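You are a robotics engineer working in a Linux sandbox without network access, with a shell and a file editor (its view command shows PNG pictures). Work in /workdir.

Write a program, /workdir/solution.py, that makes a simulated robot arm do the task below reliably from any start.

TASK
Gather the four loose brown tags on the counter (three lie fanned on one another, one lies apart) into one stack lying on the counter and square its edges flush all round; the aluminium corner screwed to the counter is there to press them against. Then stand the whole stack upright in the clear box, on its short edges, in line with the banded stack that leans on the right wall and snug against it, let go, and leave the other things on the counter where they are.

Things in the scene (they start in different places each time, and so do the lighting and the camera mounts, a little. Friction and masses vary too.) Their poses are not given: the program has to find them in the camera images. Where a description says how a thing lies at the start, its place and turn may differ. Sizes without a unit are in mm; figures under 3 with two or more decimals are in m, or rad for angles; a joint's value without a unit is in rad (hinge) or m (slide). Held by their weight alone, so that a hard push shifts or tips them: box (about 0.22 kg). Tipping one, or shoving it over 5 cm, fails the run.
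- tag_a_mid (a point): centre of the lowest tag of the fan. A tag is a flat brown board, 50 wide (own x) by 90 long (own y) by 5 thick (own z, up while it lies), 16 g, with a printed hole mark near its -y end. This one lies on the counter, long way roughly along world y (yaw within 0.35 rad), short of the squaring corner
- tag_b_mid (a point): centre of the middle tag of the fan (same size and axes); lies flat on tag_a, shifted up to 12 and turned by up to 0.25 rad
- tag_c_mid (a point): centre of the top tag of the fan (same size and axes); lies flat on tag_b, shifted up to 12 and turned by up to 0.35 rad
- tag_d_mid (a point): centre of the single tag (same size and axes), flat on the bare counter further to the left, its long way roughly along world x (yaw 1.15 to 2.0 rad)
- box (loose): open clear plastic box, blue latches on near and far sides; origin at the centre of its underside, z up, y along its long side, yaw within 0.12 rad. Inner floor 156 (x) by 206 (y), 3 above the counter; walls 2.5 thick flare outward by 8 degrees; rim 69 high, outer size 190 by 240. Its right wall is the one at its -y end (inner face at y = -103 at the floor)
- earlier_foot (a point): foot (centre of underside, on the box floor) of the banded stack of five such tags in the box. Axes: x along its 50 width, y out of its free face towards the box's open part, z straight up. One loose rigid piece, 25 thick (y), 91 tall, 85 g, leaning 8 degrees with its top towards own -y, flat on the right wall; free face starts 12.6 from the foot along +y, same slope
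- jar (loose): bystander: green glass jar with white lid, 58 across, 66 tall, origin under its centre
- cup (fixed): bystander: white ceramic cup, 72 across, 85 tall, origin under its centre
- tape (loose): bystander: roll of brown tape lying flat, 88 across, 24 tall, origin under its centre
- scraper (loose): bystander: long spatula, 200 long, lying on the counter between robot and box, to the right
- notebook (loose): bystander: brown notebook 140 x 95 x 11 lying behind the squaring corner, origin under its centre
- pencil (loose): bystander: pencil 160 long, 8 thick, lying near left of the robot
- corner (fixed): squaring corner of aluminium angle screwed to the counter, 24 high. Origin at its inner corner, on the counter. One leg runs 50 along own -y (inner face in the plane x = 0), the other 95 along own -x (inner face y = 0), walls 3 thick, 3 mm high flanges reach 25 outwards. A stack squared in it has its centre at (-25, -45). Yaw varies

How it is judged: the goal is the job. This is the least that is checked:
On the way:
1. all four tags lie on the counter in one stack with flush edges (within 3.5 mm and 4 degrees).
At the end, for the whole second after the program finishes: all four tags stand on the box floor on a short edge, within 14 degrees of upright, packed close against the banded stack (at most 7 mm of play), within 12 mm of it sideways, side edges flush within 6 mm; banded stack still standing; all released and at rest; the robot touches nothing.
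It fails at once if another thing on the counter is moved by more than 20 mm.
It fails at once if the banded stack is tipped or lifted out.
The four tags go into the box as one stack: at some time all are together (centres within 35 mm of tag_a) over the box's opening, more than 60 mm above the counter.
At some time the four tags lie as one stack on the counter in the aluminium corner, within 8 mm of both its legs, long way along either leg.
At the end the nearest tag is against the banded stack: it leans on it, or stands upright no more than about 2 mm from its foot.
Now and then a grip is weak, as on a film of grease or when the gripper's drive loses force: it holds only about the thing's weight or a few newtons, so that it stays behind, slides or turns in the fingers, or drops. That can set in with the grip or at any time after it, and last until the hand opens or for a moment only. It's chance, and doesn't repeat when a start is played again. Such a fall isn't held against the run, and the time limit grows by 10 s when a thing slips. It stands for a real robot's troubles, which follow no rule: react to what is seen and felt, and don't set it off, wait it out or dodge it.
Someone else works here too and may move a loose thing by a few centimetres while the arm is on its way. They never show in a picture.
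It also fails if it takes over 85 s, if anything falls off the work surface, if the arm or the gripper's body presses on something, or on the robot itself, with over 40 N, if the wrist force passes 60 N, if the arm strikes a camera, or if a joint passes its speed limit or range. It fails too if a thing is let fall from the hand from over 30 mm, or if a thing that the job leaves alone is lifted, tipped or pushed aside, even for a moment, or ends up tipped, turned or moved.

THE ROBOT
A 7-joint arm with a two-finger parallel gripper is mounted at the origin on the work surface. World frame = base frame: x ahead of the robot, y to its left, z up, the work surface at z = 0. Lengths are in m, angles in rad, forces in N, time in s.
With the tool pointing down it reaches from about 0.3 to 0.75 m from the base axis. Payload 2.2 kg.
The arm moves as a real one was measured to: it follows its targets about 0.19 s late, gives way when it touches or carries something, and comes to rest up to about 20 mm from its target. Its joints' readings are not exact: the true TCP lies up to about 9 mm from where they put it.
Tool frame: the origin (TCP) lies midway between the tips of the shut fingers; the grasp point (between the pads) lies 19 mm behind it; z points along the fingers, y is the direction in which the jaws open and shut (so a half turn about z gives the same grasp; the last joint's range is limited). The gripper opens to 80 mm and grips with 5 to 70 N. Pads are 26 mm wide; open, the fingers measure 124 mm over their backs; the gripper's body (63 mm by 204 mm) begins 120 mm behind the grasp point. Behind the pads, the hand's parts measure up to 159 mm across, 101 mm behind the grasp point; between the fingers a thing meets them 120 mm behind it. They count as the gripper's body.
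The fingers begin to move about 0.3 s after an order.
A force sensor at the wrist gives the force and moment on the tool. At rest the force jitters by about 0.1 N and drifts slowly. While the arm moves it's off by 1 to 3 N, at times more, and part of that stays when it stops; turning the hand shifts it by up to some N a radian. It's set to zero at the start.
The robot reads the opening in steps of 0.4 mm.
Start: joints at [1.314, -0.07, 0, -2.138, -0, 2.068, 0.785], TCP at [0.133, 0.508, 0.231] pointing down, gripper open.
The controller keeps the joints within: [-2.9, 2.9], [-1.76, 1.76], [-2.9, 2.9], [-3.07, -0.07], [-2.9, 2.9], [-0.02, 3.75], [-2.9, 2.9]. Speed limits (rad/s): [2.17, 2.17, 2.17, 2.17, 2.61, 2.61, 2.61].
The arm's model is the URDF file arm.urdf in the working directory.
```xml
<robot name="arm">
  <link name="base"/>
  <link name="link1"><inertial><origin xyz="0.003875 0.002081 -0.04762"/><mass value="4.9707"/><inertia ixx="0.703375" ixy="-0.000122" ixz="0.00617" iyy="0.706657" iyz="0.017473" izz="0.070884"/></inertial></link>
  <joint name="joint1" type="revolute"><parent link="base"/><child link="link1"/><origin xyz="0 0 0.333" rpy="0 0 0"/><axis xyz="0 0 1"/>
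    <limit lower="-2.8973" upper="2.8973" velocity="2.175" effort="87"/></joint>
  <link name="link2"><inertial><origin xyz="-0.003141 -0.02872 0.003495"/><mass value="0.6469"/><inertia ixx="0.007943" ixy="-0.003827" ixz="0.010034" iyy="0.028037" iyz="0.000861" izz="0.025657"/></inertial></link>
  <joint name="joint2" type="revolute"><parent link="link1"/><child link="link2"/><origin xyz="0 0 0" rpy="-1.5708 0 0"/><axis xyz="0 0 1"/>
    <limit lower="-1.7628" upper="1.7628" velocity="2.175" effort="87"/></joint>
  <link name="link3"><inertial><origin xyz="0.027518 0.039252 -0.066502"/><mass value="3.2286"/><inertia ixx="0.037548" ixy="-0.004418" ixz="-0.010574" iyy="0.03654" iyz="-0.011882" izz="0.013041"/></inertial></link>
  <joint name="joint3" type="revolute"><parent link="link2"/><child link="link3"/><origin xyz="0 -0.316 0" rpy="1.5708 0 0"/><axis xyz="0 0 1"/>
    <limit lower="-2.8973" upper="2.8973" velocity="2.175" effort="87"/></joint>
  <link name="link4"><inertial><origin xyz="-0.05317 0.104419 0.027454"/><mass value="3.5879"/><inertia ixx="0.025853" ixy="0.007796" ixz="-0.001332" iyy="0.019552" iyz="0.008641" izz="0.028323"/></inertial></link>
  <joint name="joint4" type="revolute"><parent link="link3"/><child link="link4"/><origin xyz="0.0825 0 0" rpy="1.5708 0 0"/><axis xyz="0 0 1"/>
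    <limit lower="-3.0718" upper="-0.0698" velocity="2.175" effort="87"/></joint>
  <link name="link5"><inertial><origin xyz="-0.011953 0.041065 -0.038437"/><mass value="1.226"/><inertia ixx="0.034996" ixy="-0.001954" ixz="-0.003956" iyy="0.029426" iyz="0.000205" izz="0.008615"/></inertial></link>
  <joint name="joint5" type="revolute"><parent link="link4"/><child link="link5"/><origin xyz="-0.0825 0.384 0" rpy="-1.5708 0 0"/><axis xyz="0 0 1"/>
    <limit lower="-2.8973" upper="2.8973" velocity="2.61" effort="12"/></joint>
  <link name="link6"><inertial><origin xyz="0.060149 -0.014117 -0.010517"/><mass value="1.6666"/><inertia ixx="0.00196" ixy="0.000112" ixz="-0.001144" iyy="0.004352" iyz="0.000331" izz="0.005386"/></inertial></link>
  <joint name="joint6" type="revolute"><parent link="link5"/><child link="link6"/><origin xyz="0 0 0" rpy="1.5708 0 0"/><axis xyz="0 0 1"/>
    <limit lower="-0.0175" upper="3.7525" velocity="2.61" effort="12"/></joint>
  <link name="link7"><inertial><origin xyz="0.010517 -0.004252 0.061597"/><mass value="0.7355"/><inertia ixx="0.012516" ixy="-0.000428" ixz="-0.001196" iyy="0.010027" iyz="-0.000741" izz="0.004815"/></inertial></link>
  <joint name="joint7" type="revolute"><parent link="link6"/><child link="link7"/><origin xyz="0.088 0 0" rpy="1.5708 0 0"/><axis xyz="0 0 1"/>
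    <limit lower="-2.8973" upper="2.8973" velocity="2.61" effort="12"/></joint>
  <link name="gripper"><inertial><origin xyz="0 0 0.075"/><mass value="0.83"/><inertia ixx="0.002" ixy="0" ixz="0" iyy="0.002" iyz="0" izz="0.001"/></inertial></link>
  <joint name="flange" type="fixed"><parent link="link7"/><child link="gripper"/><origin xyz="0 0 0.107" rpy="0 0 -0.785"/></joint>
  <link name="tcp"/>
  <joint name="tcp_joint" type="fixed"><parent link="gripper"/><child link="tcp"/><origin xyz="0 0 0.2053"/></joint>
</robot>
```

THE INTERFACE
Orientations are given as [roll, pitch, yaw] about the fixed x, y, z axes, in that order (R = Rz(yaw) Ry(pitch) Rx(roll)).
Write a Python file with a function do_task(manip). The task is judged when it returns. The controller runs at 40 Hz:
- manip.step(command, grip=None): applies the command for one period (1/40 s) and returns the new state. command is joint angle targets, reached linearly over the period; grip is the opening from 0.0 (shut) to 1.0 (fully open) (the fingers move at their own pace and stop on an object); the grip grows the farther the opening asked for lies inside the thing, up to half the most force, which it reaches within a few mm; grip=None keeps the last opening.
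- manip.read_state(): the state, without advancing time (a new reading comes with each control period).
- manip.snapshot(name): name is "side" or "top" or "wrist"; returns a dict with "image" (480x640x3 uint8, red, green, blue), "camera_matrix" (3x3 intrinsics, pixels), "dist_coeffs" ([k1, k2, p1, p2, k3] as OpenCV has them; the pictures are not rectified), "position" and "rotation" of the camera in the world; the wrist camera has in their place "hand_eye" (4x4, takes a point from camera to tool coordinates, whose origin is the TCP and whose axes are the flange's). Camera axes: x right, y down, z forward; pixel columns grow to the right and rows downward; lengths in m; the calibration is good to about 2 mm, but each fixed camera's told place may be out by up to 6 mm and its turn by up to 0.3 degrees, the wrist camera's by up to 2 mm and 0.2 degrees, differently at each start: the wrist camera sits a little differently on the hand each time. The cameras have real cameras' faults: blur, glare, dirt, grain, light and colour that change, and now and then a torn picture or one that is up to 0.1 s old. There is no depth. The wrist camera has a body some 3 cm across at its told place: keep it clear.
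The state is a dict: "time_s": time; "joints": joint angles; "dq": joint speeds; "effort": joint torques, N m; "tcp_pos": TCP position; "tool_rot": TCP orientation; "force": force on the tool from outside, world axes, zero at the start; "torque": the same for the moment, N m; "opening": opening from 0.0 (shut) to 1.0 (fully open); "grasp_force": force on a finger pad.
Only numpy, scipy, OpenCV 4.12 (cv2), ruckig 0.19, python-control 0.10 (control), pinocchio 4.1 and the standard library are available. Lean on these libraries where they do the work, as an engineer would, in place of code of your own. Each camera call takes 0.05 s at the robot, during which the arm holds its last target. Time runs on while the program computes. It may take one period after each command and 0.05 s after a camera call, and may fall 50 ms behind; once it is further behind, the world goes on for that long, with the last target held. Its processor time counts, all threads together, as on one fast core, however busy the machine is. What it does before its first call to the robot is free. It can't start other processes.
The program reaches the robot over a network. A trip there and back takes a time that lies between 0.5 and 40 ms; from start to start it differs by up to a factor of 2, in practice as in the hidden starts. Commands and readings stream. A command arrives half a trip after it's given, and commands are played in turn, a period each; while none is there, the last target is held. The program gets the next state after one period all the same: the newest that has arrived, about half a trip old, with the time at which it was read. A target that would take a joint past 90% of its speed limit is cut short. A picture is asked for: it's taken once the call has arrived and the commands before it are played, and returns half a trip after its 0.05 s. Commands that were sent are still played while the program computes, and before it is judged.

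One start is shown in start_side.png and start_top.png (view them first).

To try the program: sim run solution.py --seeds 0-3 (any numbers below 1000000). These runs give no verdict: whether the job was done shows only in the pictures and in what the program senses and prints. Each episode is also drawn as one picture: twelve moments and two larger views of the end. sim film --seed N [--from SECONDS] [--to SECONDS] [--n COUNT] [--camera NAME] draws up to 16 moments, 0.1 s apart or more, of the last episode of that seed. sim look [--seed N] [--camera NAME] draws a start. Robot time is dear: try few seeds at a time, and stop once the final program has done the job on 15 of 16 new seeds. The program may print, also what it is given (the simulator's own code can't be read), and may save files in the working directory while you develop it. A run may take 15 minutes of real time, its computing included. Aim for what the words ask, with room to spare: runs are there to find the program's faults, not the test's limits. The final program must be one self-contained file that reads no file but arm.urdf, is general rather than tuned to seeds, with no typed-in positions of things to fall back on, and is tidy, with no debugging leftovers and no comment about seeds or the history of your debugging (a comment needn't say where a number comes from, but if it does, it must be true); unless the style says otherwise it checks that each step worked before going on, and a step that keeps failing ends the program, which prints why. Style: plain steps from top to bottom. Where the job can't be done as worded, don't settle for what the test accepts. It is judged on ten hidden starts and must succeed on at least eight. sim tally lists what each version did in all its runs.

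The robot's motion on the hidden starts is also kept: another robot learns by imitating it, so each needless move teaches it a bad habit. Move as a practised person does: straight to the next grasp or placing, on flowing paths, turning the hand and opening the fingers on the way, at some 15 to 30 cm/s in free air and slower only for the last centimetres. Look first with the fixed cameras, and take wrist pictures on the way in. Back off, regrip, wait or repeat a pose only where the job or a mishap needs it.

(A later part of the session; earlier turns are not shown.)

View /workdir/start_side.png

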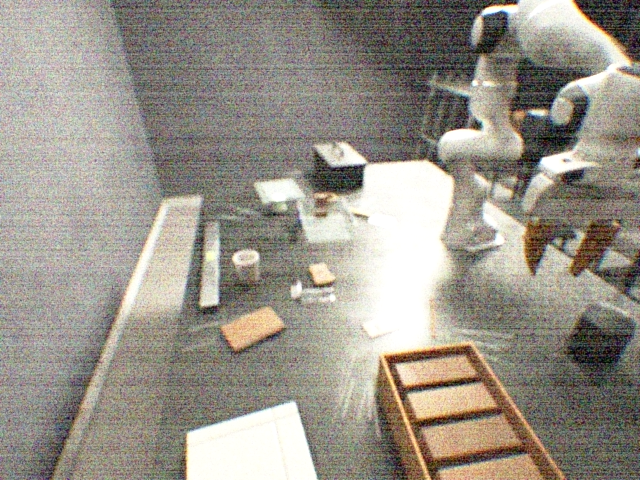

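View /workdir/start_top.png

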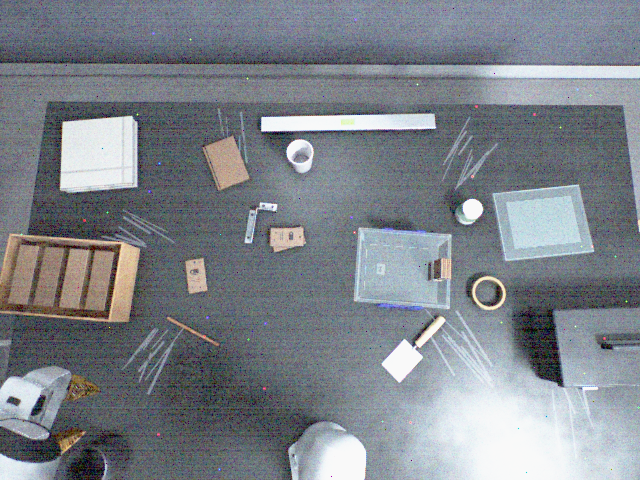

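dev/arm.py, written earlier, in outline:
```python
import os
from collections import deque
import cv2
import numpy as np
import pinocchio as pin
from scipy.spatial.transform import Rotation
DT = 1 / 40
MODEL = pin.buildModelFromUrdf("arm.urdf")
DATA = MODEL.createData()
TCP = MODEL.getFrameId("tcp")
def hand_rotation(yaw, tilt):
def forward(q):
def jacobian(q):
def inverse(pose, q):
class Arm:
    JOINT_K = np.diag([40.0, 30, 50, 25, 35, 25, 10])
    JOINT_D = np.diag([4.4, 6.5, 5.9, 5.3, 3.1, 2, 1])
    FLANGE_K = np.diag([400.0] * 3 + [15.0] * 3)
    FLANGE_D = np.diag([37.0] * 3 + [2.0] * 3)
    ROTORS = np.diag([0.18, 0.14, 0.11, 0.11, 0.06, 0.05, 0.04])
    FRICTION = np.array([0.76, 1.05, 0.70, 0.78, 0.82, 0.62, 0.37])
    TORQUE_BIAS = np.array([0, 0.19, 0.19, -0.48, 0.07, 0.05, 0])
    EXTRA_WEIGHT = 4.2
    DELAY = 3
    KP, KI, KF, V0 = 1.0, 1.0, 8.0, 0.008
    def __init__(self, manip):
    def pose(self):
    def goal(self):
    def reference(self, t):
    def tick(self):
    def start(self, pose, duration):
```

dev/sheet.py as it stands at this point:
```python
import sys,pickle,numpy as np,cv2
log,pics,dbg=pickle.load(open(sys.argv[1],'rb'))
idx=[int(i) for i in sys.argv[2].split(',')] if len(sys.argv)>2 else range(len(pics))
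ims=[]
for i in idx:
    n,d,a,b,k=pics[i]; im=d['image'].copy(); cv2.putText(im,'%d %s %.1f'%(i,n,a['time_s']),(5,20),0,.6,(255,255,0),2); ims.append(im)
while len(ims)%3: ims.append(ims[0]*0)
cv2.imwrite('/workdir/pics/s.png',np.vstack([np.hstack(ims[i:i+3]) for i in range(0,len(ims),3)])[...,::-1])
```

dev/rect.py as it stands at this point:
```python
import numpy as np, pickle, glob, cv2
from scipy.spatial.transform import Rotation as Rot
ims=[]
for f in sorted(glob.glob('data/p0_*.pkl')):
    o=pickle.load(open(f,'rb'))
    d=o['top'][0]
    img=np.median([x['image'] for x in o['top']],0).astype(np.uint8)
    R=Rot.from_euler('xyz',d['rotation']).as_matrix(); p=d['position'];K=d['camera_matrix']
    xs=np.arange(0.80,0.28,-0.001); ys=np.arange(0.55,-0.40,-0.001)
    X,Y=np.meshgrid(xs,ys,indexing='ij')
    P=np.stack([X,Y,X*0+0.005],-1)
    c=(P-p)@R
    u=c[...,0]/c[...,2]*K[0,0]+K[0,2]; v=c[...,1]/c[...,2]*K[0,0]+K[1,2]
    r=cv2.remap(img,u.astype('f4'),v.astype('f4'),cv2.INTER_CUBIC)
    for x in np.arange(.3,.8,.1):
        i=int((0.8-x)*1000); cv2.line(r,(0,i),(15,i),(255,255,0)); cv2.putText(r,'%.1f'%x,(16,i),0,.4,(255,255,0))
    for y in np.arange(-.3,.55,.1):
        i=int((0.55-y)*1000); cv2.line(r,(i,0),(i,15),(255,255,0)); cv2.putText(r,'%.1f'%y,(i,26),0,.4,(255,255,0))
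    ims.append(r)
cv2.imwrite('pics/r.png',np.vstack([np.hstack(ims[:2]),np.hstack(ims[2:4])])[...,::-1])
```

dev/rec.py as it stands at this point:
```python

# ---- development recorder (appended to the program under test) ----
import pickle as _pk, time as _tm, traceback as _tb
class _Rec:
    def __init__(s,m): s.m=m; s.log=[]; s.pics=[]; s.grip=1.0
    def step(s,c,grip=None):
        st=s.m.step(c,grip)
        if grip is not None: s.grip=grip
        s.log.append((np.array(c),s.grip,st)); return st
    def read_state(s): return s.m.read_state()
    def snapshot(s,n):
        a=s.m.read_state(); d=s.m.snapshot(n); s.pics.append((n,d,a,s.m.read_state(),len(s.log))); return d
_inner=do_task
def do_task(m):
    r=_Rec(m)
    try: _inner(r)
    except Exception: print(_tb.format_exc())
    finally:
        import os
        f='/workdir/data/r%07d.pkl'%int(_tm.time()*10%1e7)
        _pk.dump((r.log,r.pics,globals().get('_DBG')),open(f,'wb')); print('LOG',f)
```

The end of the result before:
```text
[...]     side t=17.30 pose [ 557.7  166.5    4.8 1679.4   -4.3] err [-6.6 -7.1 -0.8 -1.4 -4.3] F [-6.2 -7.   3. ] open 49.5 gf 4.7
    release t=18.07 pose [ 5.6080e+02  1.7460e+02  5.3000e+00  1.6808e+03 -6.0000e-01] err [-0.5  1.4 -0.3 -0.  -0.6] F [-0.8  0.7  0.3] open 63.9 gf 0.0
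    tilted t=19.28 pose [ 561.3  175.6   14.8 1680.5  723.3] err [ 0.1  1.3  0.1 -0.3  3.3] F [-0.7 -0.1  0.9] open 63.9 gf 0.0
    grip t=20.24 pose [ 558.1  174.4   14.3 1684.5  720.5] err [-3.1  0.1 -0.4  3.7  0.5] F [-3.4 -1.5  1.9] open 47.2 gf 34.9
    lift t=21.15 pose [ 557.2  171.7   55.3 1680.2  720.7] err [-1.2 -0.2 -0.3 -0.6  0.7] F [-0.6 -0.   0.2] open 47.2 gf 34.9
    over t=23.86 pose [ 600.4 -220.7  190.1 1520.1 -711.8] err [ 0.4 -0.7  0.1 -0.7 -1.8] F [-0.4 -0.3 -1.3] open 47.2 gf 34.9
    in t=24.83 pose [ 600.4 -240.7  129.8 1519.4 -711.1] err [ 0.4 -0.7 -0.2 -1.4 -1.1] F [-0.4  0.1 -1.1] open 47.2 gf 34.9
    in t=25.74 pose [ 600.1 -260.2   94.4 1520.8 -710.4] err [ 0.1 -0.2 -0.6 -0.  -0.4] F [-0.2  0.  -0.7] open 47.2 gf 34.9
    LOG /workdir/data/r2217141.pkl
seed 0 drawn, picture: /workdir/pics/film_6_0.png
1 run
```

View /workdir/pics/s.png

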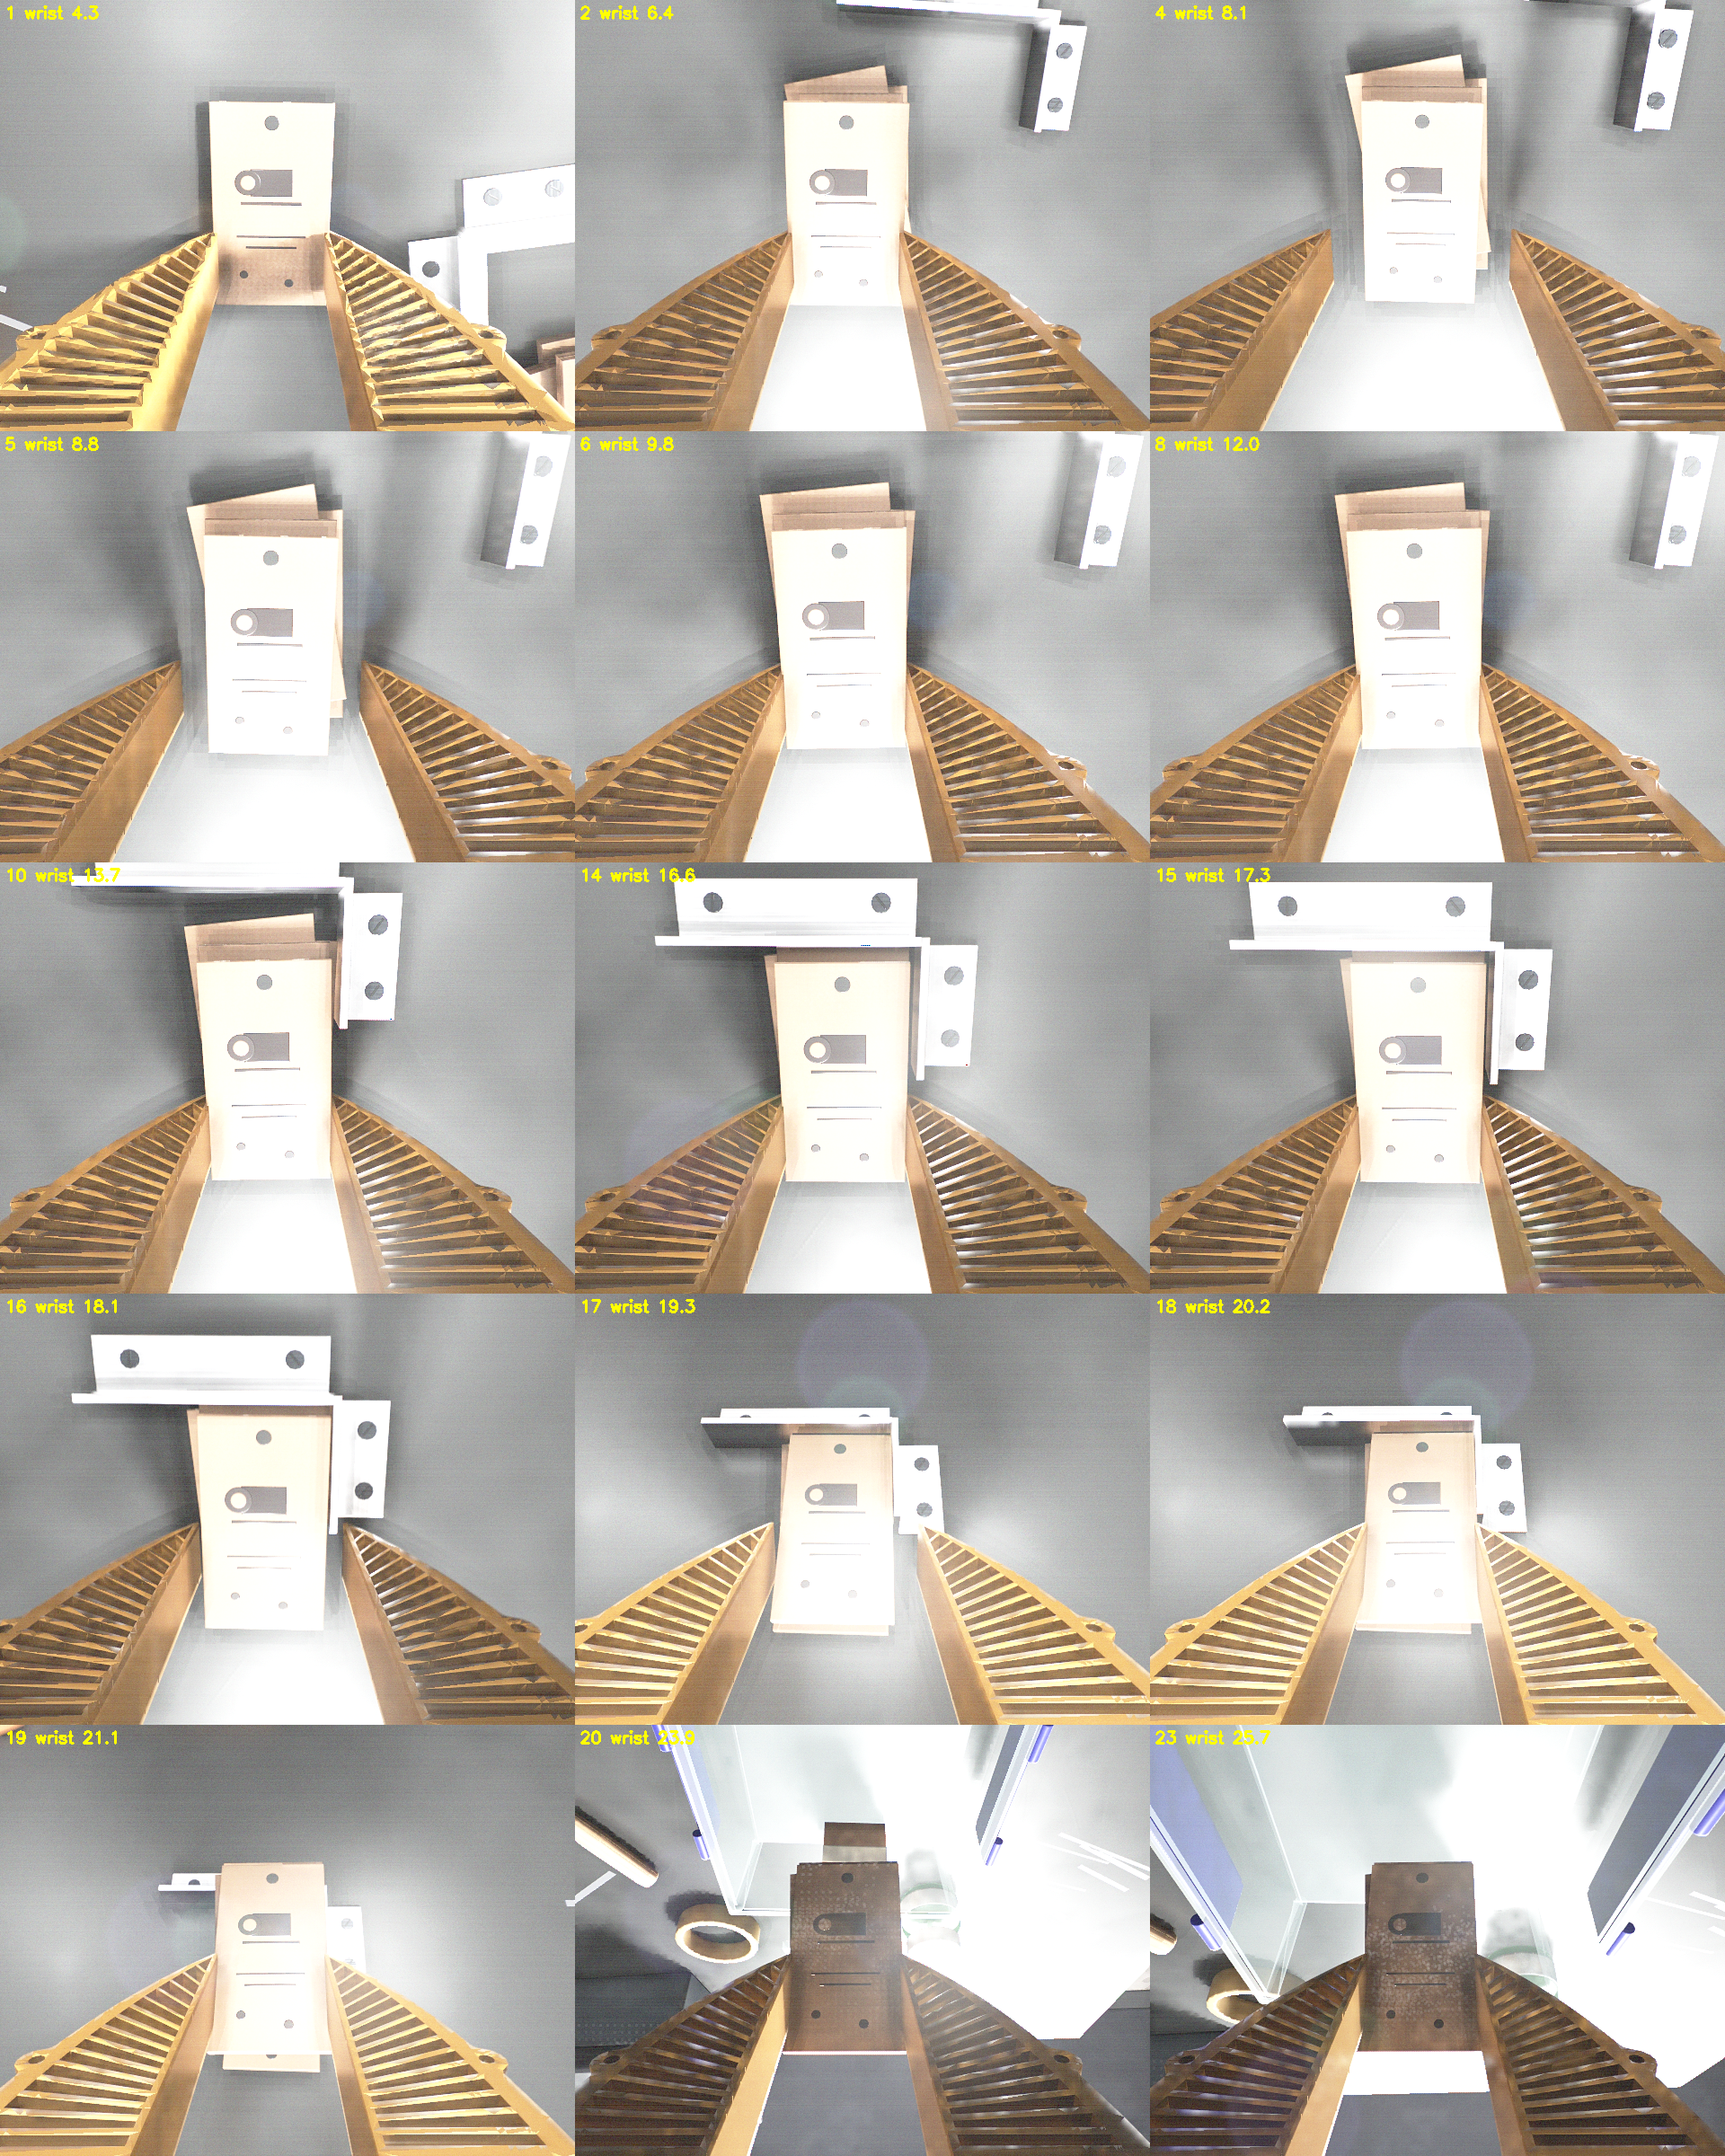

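```bash
cd /workdir; cat > dev/p3.py <<'E'
def do_task(m):
    a=Arm(m)
    def go(p,T,w=.15): a.start(p,T); a.wait(T+w)
    def touch(p,T):
        f0=a.state['force'][2]; a.start(p,T); a.pressing=True; tr=[]
        for i in range(int(T*40)+8):
            a.tick(); tr.append((round(a.pose()[2]*1e3,1),round(a.state['force'][2]-f0,1)))
            if a.state['force'][2]-f0>5: break
        z=a.pose()[2]; g=a.goal(); g[2]=z; a.base=g; a.strokes=[]; a.q=inverse(g,a.q); a.past.extend([a.q]*3); a.pressing=False
        print('tilt',p[4],[(float(x),float(y)) for x,y in tr[-5:]])
    a.opening=.056
    go([.41,.1,.05,1.57,0],2.2)
    for t in [-.6,-.3,-.1,0,.1,.3,.5,.7,.85]:
        go([.41,.1,.016,1.57,t],1.0 if t==-.6 else .6,.1); touch([.41,.1,-.006,1.57,t],1.8)
    go([.41,.1,.05,1.57,.85],.6)
E
cat dev/arm.py dev/p3.py dev/rec.py > dev/run.py; sim run dev/run.py --seeds 0
cat > dev/p4.py <<'E'
def do_task(m):
    for i in range(3): m.snapshot('top')
    m.snapshot('wrist')
E
cat dev/p4.py dev/rec.py > dev/run.py; sed -i '1i import numpy as np' dev/run.py; sim run dev/run.py --seeds 0-23 | grep -E '^seed|LOG' | grep -v drawn | paste - - | awk '{print $2,$NF}' | tr -d : > data/tops.txt; cat data/tops.txt | head -3
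python3 - <<'E'
import pickle,cv2,numpy as np
ims=[];w=[]
for l in open('data/tops.txt'):
    s,f=l.split(); p=pickle.load(open(f,'rb'))[1]; im=p[0][1]['image'][120:360,90:570].copy(); cv2.putText(im,s,(5,20),0,.6,(255,255,0),2); ims.append(im); w.append(cv2.resize(p[3][1]['image'],(320,240)))
cv2.imwrite('pics/s.png',np.vstack([np.hstack(ims[i:i+4]) for i in range(0,24,4)])[...,::-1])
cv2.imwrite('pics/r.png',np.vstack([np.hstack(w[i:i+6]) for i in range(0,24,6)])[...,::-1])
E
```

View /workdir/pics/s.png

View /workdir/pics/r.png

```text
seed 0: ran (20.38 s)
  peaks (forces smoothed over 0.04 s; joint_speed as a share of its limit): {'wrist_N': 10.16, 'joint_speed': 0.54}
  printed:
    tilt -0.6 [(7.3, 2.4), (7.0, 3.3), (6.9, 4.4), (6.7, 4.9), (6.6, 5.4)]
    tilt -0.3 [(5.6, 1.0), (5.1, 2.1), (4.7, 3.5), (4.4, 4.9), (4.3, 5.9)]
    tilt -0.1 [(4.7, -0.1), (4.1, 0.0), (3.6, 1.0), (3.2, 3.5), (2.9, 5.7)]
    tilt 0 [(4.3, 0.7), (3.8, 0.8), (3.2, 1.3), (2.7, 4.7), (2.5, 8.6)]
    tilt 0.1 [(4.8, -0.2), (4.3, 0.1), (3.8, 0.8), (3.3, 2.8), (3.0, 5.8)]
    tilt 0.3 [(5.5, 1.0), (5.0, 2.3), (4.7, 3.5), (4.5, 4.8), (4.4, 5.3)]
    tilt 0.5 [(6.8, 0.5), (6.4, 1.8), (6.1, 2.8), (5.9, 3.9), (5.7, 5.0)]
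    tilt 0.7 [(7.0, 4.5), (7.0, 4.8), (7.0, 4.9), (7.0, 4.7), (6.9, 5.1)]
    tilt 0.85 [(9.3, 0.9), (8.8, 1.8), (8.4, 2.9), (8.1, 4.4), (7.9, 5.3)]
    LOG /workdir/data/r2217827.pkl
seed 0 drawn, picture: /workdir/pics/film_7_0.png
1 run
0 /workdir/data/r2217895.pkl
1 /workdir/data/r2217897.pkl
2 /workdir/data/r2217897.pkl
```

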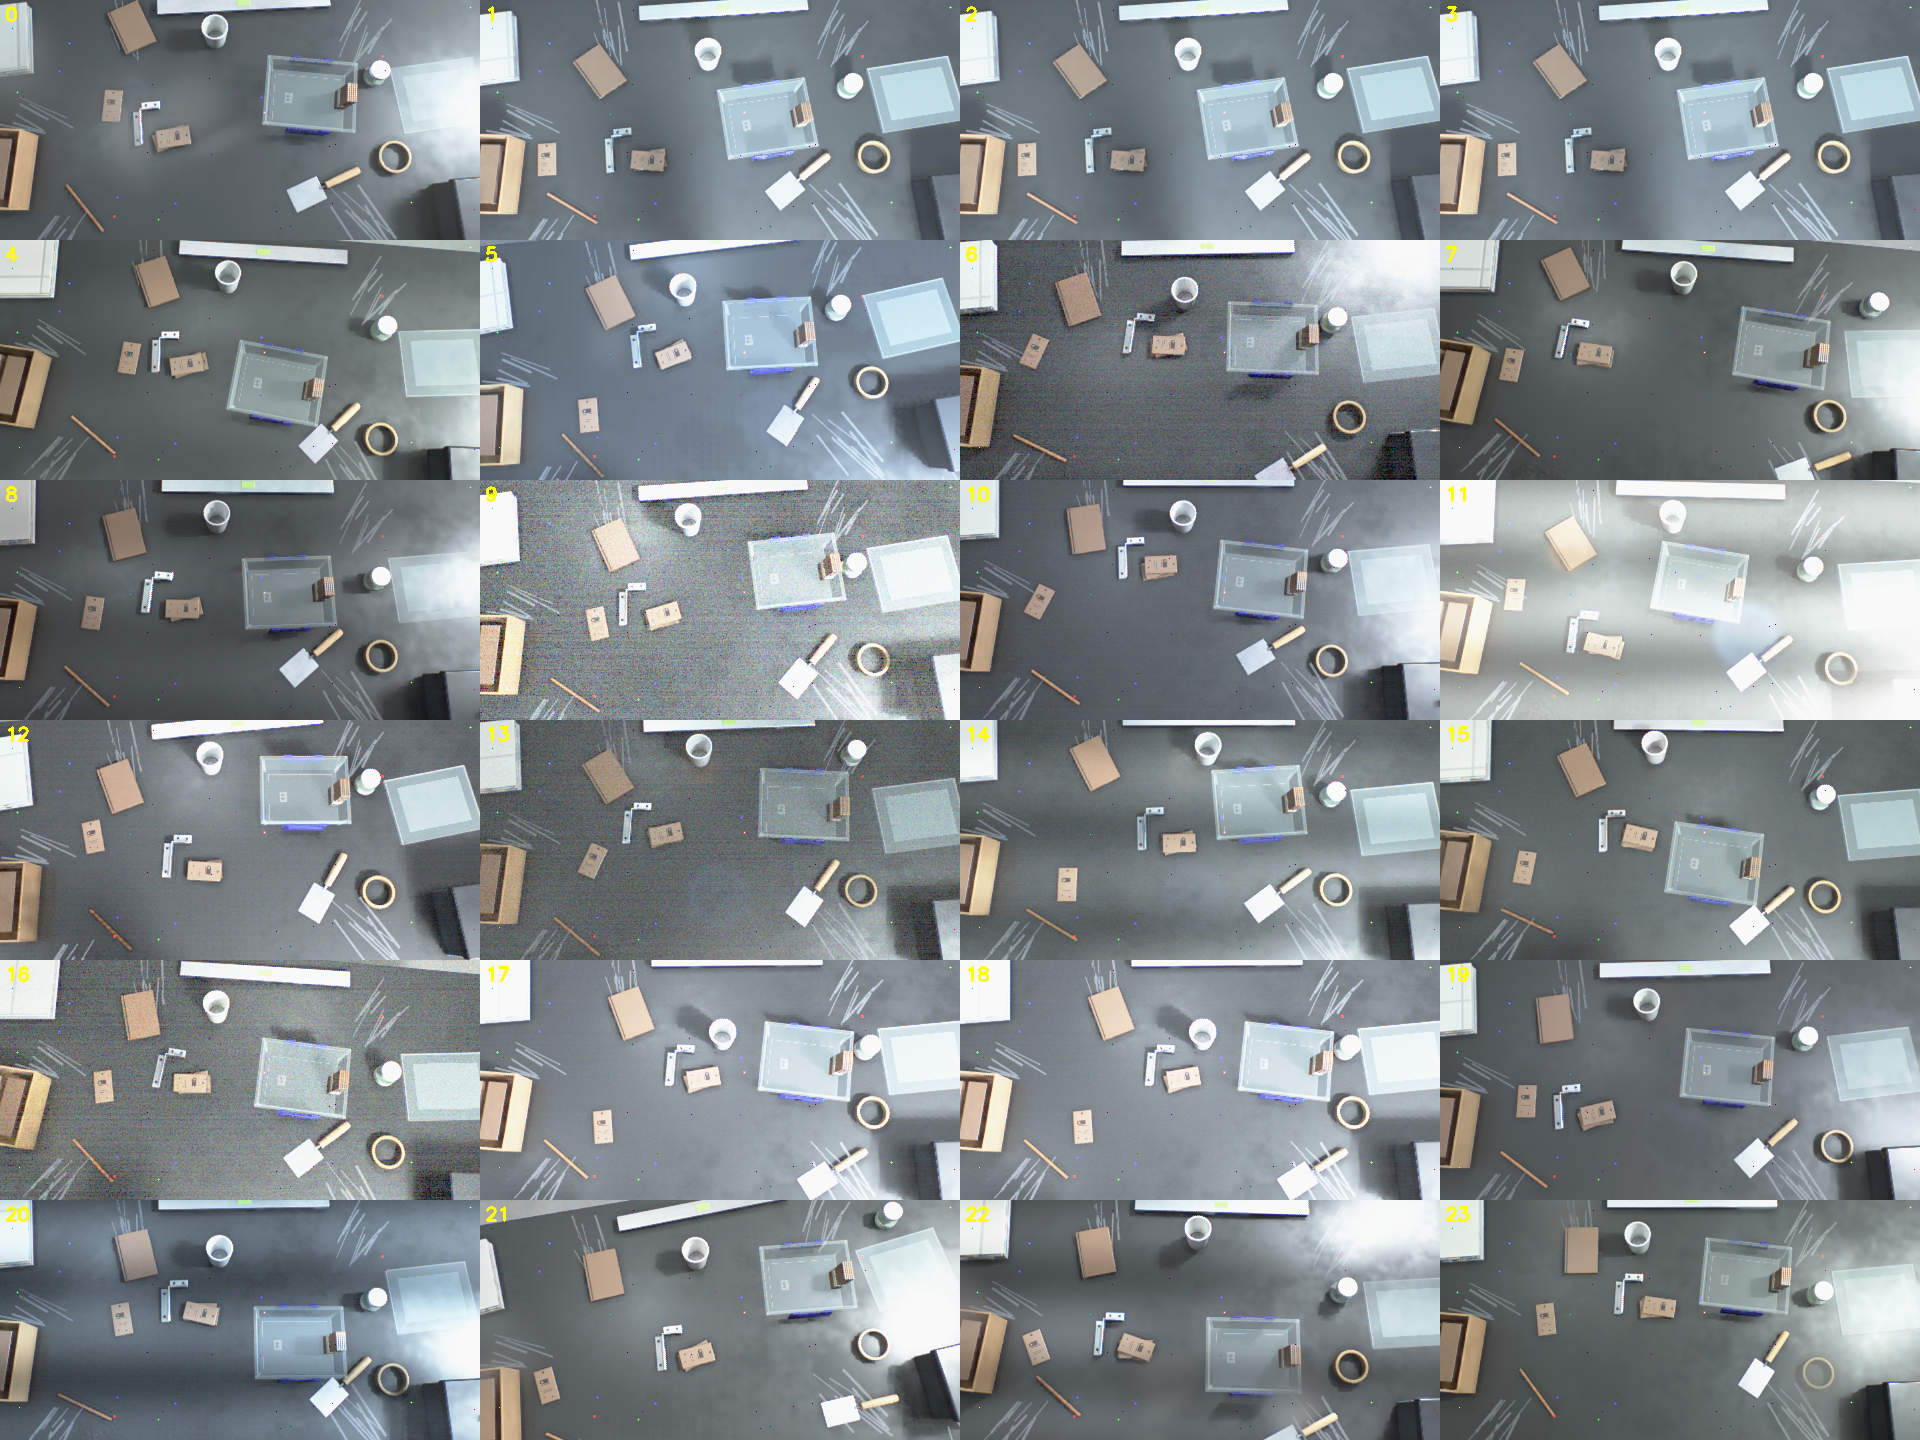

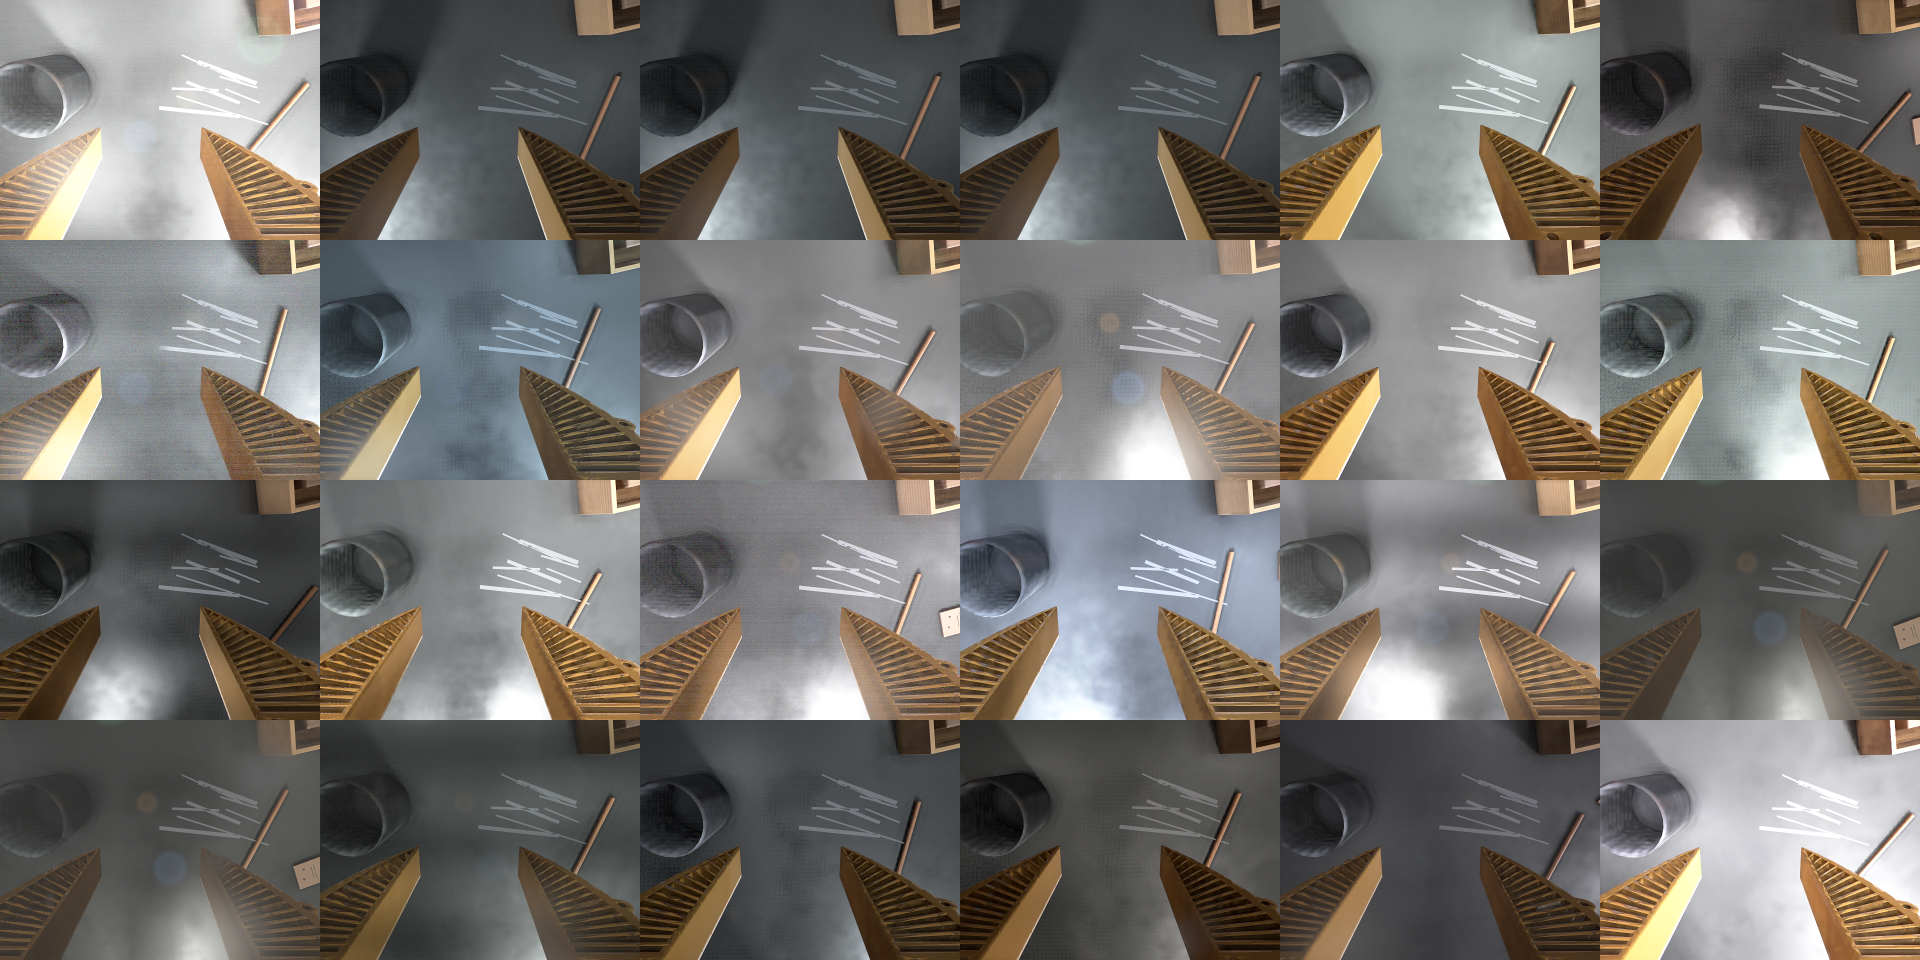

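```bash
cd /workdir; sed -i "s/f='\/workdir\/data\/r%07d.pkl'%int(_tm.time()\*10%1e7)/f='\/workdir\/data\/r%07d_%s.pkl'%(int(_tm.time()%1e7),os.urandom(2).hex())/" dev/rec.py; grep "f='" dev/rec.py
cat > dev/vis.py <<'E'
from arm import *
TAG_W, TAG_L, TAG_T = 0.050, 0.090, 0.005
LEAN = np.radians(8)

def turn(yaw):
    c, s = np.cos(yaw), np.sin(yaw)
    return np.array([[c, -s, 0], [s, c, 0], [0, 0, 1]])

def place(pose, points):
    """World position of points given in a frame at pose = (x, y, z, yaw)."""
    return np.asarray(points) @ turn(pose[3]).T + pose[:3]

def local(pose, points):
    return (np.asarray(points) - pose[:3]) @ turn(pose[3])

def outline(*paths, spacing=0.005):
    """Short edge pieces, shape (n, 2, 3), along polylines given in mm."""
    pieces = []
    for path in paths:
        path = np.array(path, float) / 1000
        for a, b in zip(path, path[1:]):
            ends = np.linspace(a, b, max(1, round(np.linalg.norm(b - a) / spacing)) + 1)
            pieces.extend(zip(ends, ends[1:]))
    return np.array(pieces)

def rectangle(x, y, z):
    return [(x, y, z), (-x, y, z), (-x, -y, z), (x, -y, z), (x, y, z)]

def screw(x, y):
    return [(x + 3.7 * np.cos(a), y + 3.7 * np.sin(a), 4) for a in np.linspace(0, 2 * np.pi, 7)]

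TAG_EDGES = outline(rectangle(45, 25, 0))
RIM_EDGES = outline(rectangle(95, 120, 69), spacing=0.012)
FLANGES = [[(-95, 8, 3), (-95, 25, 3), (0, 25, 3), (0, 8, 3)],
           [(8, 0, 3), (25, 0, 3), (25, -50, 3), (8, -50, 3)]]
SCREWS = [screw(-81, 16.5), screw(-14, 16.5), screw(16.5, -12), screw(16.5, -38)]
CORNER_EDGES = outline(*FLANGES, *SCREWS, [(-95, 0, 24), (0, 0, 24), (0, -50, 24)])

class View:
    def __init__(self, shot, position, rotation):
        self.K = shot["camera_matrix"]
        self.image = shot["image"]
        if np.any(shot["dist_coeffs"]):
            self.image = cv2.undistort(self.image, self.K, shot["dist_coeffs"])
        self.position, self.rotation = position, rotation
        self.clear = np.ones(self.image.shape[:2], np.uint8)

    def project(self, points):
        p = (points - self.position) @ self.rotation @ self.K.T
        return p[..., :2] / p[..., 2:]

    def on_plane(self, pixels, z):
        rays = np.c_[pixels, np.ones(len(pixels))] @ np.linalg.inv(self.K).T @ self.rotation.T
        return self.position + rays * (z - self.position[2]) / rays[:, 2:]

    def hide(self, points, margin=4):
        hull = cv2.convexHull(self.project(points).round().astype(np.int32))
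        cv2.fillConvexPoly(self.clear, hull, 0)
        cv2.polylines(self.clear, [hull], True, 0, 2 * margin)

    def edge_pixels(self, edges, pose):
        ends = self.project(place(pose, edges))
        along = ends[:, 1] - ends[:, 0]
        along /= np.linalg.norm(along, axis=1, keepdims=True)
        return ends.mean(1), along[:, ::-1] * (1, -1)

    def search(self, edges, guess, reach, turns, shrink=1):
        """Pose within reach of the guess at which the most model edges lie on picture edges."""
        centre = place(guess, edges.mean((0, 1)))
        at = self.project(centre)
        r = int(reach * self.K[0, 0] / np.linalg.norm(centre - self.position) / shrink) + 1
        poses = [np.r_[centre - turn(guess[3] + t) @ edges.mean((0, 1)), guess[3] + t] for t in turns]
        drawn = [self.edge_pixels(edges, pose) for pose in poses]
        every = np.vstack([pixels for pixels, _ in drawn])
        low = every.min(0) - (r + 2) * shrink
        size = tuple(((every.max(0) - low) / shrink).astype(int) + r + 3)
        warp = np.array([[shrink, 0, low[0]], [0, shrink, low[1]]])
        cut = lambda image, border: cv2.warpAffine(image, warp, size, flags=cv2.INTER_LINEAR | cv2.WARP_INVERSE_MAP, borderMode=border)
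        patch = cv2.GaussianBlur(cut(self.image, cv2.BORDER_REPLICATE).astype(np.float32), (0, 0), 0.8)
        gx, gy = cv2.Sobel(patch, -1, 1, 0, scale=1 / 8), cv2.Sobel(patch, -1, 0, 1, scale=1 / 8)
        xx, xy, yy = (cv2.transform(g, np.ones((1, 3))) for g in (gx * gx, gx * gy, gy * gy))
        weight = cut(self.clear, cv2.BORDER_CONSTANT) / (xx + yy + 40 + 4 * np.median((xx + yy)[::4, ::4]))
        cos2, sin2 = (cv2.GaussianBlur(g * weight, (0, 0), 1.0) for g in (xx - yy, 2 * xy))
        best = (-np.inf, None)
        for pose, (pixels, normals) in zip(poses, drawn):
            score = np.zeros((2 * r + 1, 2 * r + 1), np.float32)
            for (u, v), (nx, ny) in zip(np.round((pixels - low) / shrink).astype(int).tolist(), normals.tolist()):
                window = np.s_[v - r:v + r + 1, u - r:u + r + 1]
                score += cos2[window] * (nx * nx - ny * ny) + sin2[window] * (2 * nx * ny)
            _, top, _, where = cv2.minMaxLoc(score)
            if top > best[0]:
                moved = self.on_plane([at + (np.array(where) - r) * shrink], centre[2])[0]
                best = (top, pose + np.r_[moved - centre, 0])
        return best[1]

    def fit(self, edges, pose, height_play=1e-5, spans=(6, 4, 3)):
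        """Refine a pose on the picture's edges. Also gives the share of model edges found."""
        start, pose = pose, pose.copy()
        prior = 0.7 / np.array([0.02, 0.02, height_play, 0.2])
        for span in spans:
            pixels, normals = self.edge_pixels(edges, pose)
            steps = np.arange(-span - 1.5, span + 2)
            lines = (pixels[:, None] + normals[:, None] * steps[:, None]).astype(np.float32)
            side = (normals[:, None, ::-1] * (1, -1)).astype(np.float32)
            colours = sum(cv2.remap(self.image, lines + k * side, None, cv2.INTER_LINEAR).astype(float) for k in (-1, 0, 1)) / 3
            seen = cv2.remap(self.clear, lines, None, cv2.INTER_NEAREST).all(1)
            contrast = np.linalg.norm(np.diff(colours, axis=1), axis=2)
            rows = np.arange(len(pixels))
            peak = 1 + (contrast[:, 1:-1] * np.exp(-0.5 * (np.arange(-span, span + 1) / span) ** 2)).argmax(1)
            before, top, after = (contrast[rows, peak + k] for k in (-1, 0, 1))
            found = pixels + normals * (peak - span - 1 + (after - before) / (before + top + after + 1e-6))[:, None]
            strength = seen * top**2 / (top**2 + 8**2)
            for _ in range(3):
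                middles = edges.mean(1)
                now = self.project(place(pose, middles))
                miss = np.sum((found - now) * normals, 1)
                J = np.array([np.sum((self.project(place(pose + d, middles)) - now) * normals, 1) for d in 1e-4 * np.eye(4)]).T / 1e-4
                w = strength / (1 + (miss / (span / 3)) ** 2)
                pose += np.linalg.solve(J.T * w @ J + np.diag(prior**2), J.T * w @ miss + prior**2 * (start - pose))
        return pose, np.sum(strength * (np.abs(miss) < 1.3)) / max(seen.sum(), len(seen) / 3)

    def brown_patches(self):
        """Brown areas on the counter, each as an array of points."""
        image = cv2.medianBlur(self.image, 3).astype(np.float32)
        warmth = cv2.GaussianBlur((image[..., 0] - image[..., 2]) / (image[..., 0] + image[..., 2] + 40), (0, 0), 0.7)
        return warmth
E
cat > dev/t_top.py <<'E'
import sys,pickle,time;sys.path.insert(0,'dev')
from vis import *
ims=[];seen=set()
for l in open('data/tops.txt'):
    s,f=l.split()
    if f in seen: continue
    seen.add(f); d=pickle.load(open(f,'rb'))[1][0][1]
    v=View(d,d['position'],Rotation.from_euler('xyz',d['rotation']).as_matrix())
    w=v.brown_patches(); w-=np.median(w[120:360,90:570])
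    ims.append(cv2.applyColorMap(np.clip(w[120:360,90:570]*700+50,0,255).astype('u1'),cv2.COLORMAP_TURBO))
cv2.imwrite('pics/s.png',np.vstack([np.hstack(ims[i:i+4]) for i in range(0,20,4)]))
E
python3 dev/t_top.py
```

View /workdir/pics/s.png

```text
        f='/workdir/data/r%07d_%s.pkl'%(int(_tm.time()%1e7),os.urandom(2).hex())
```

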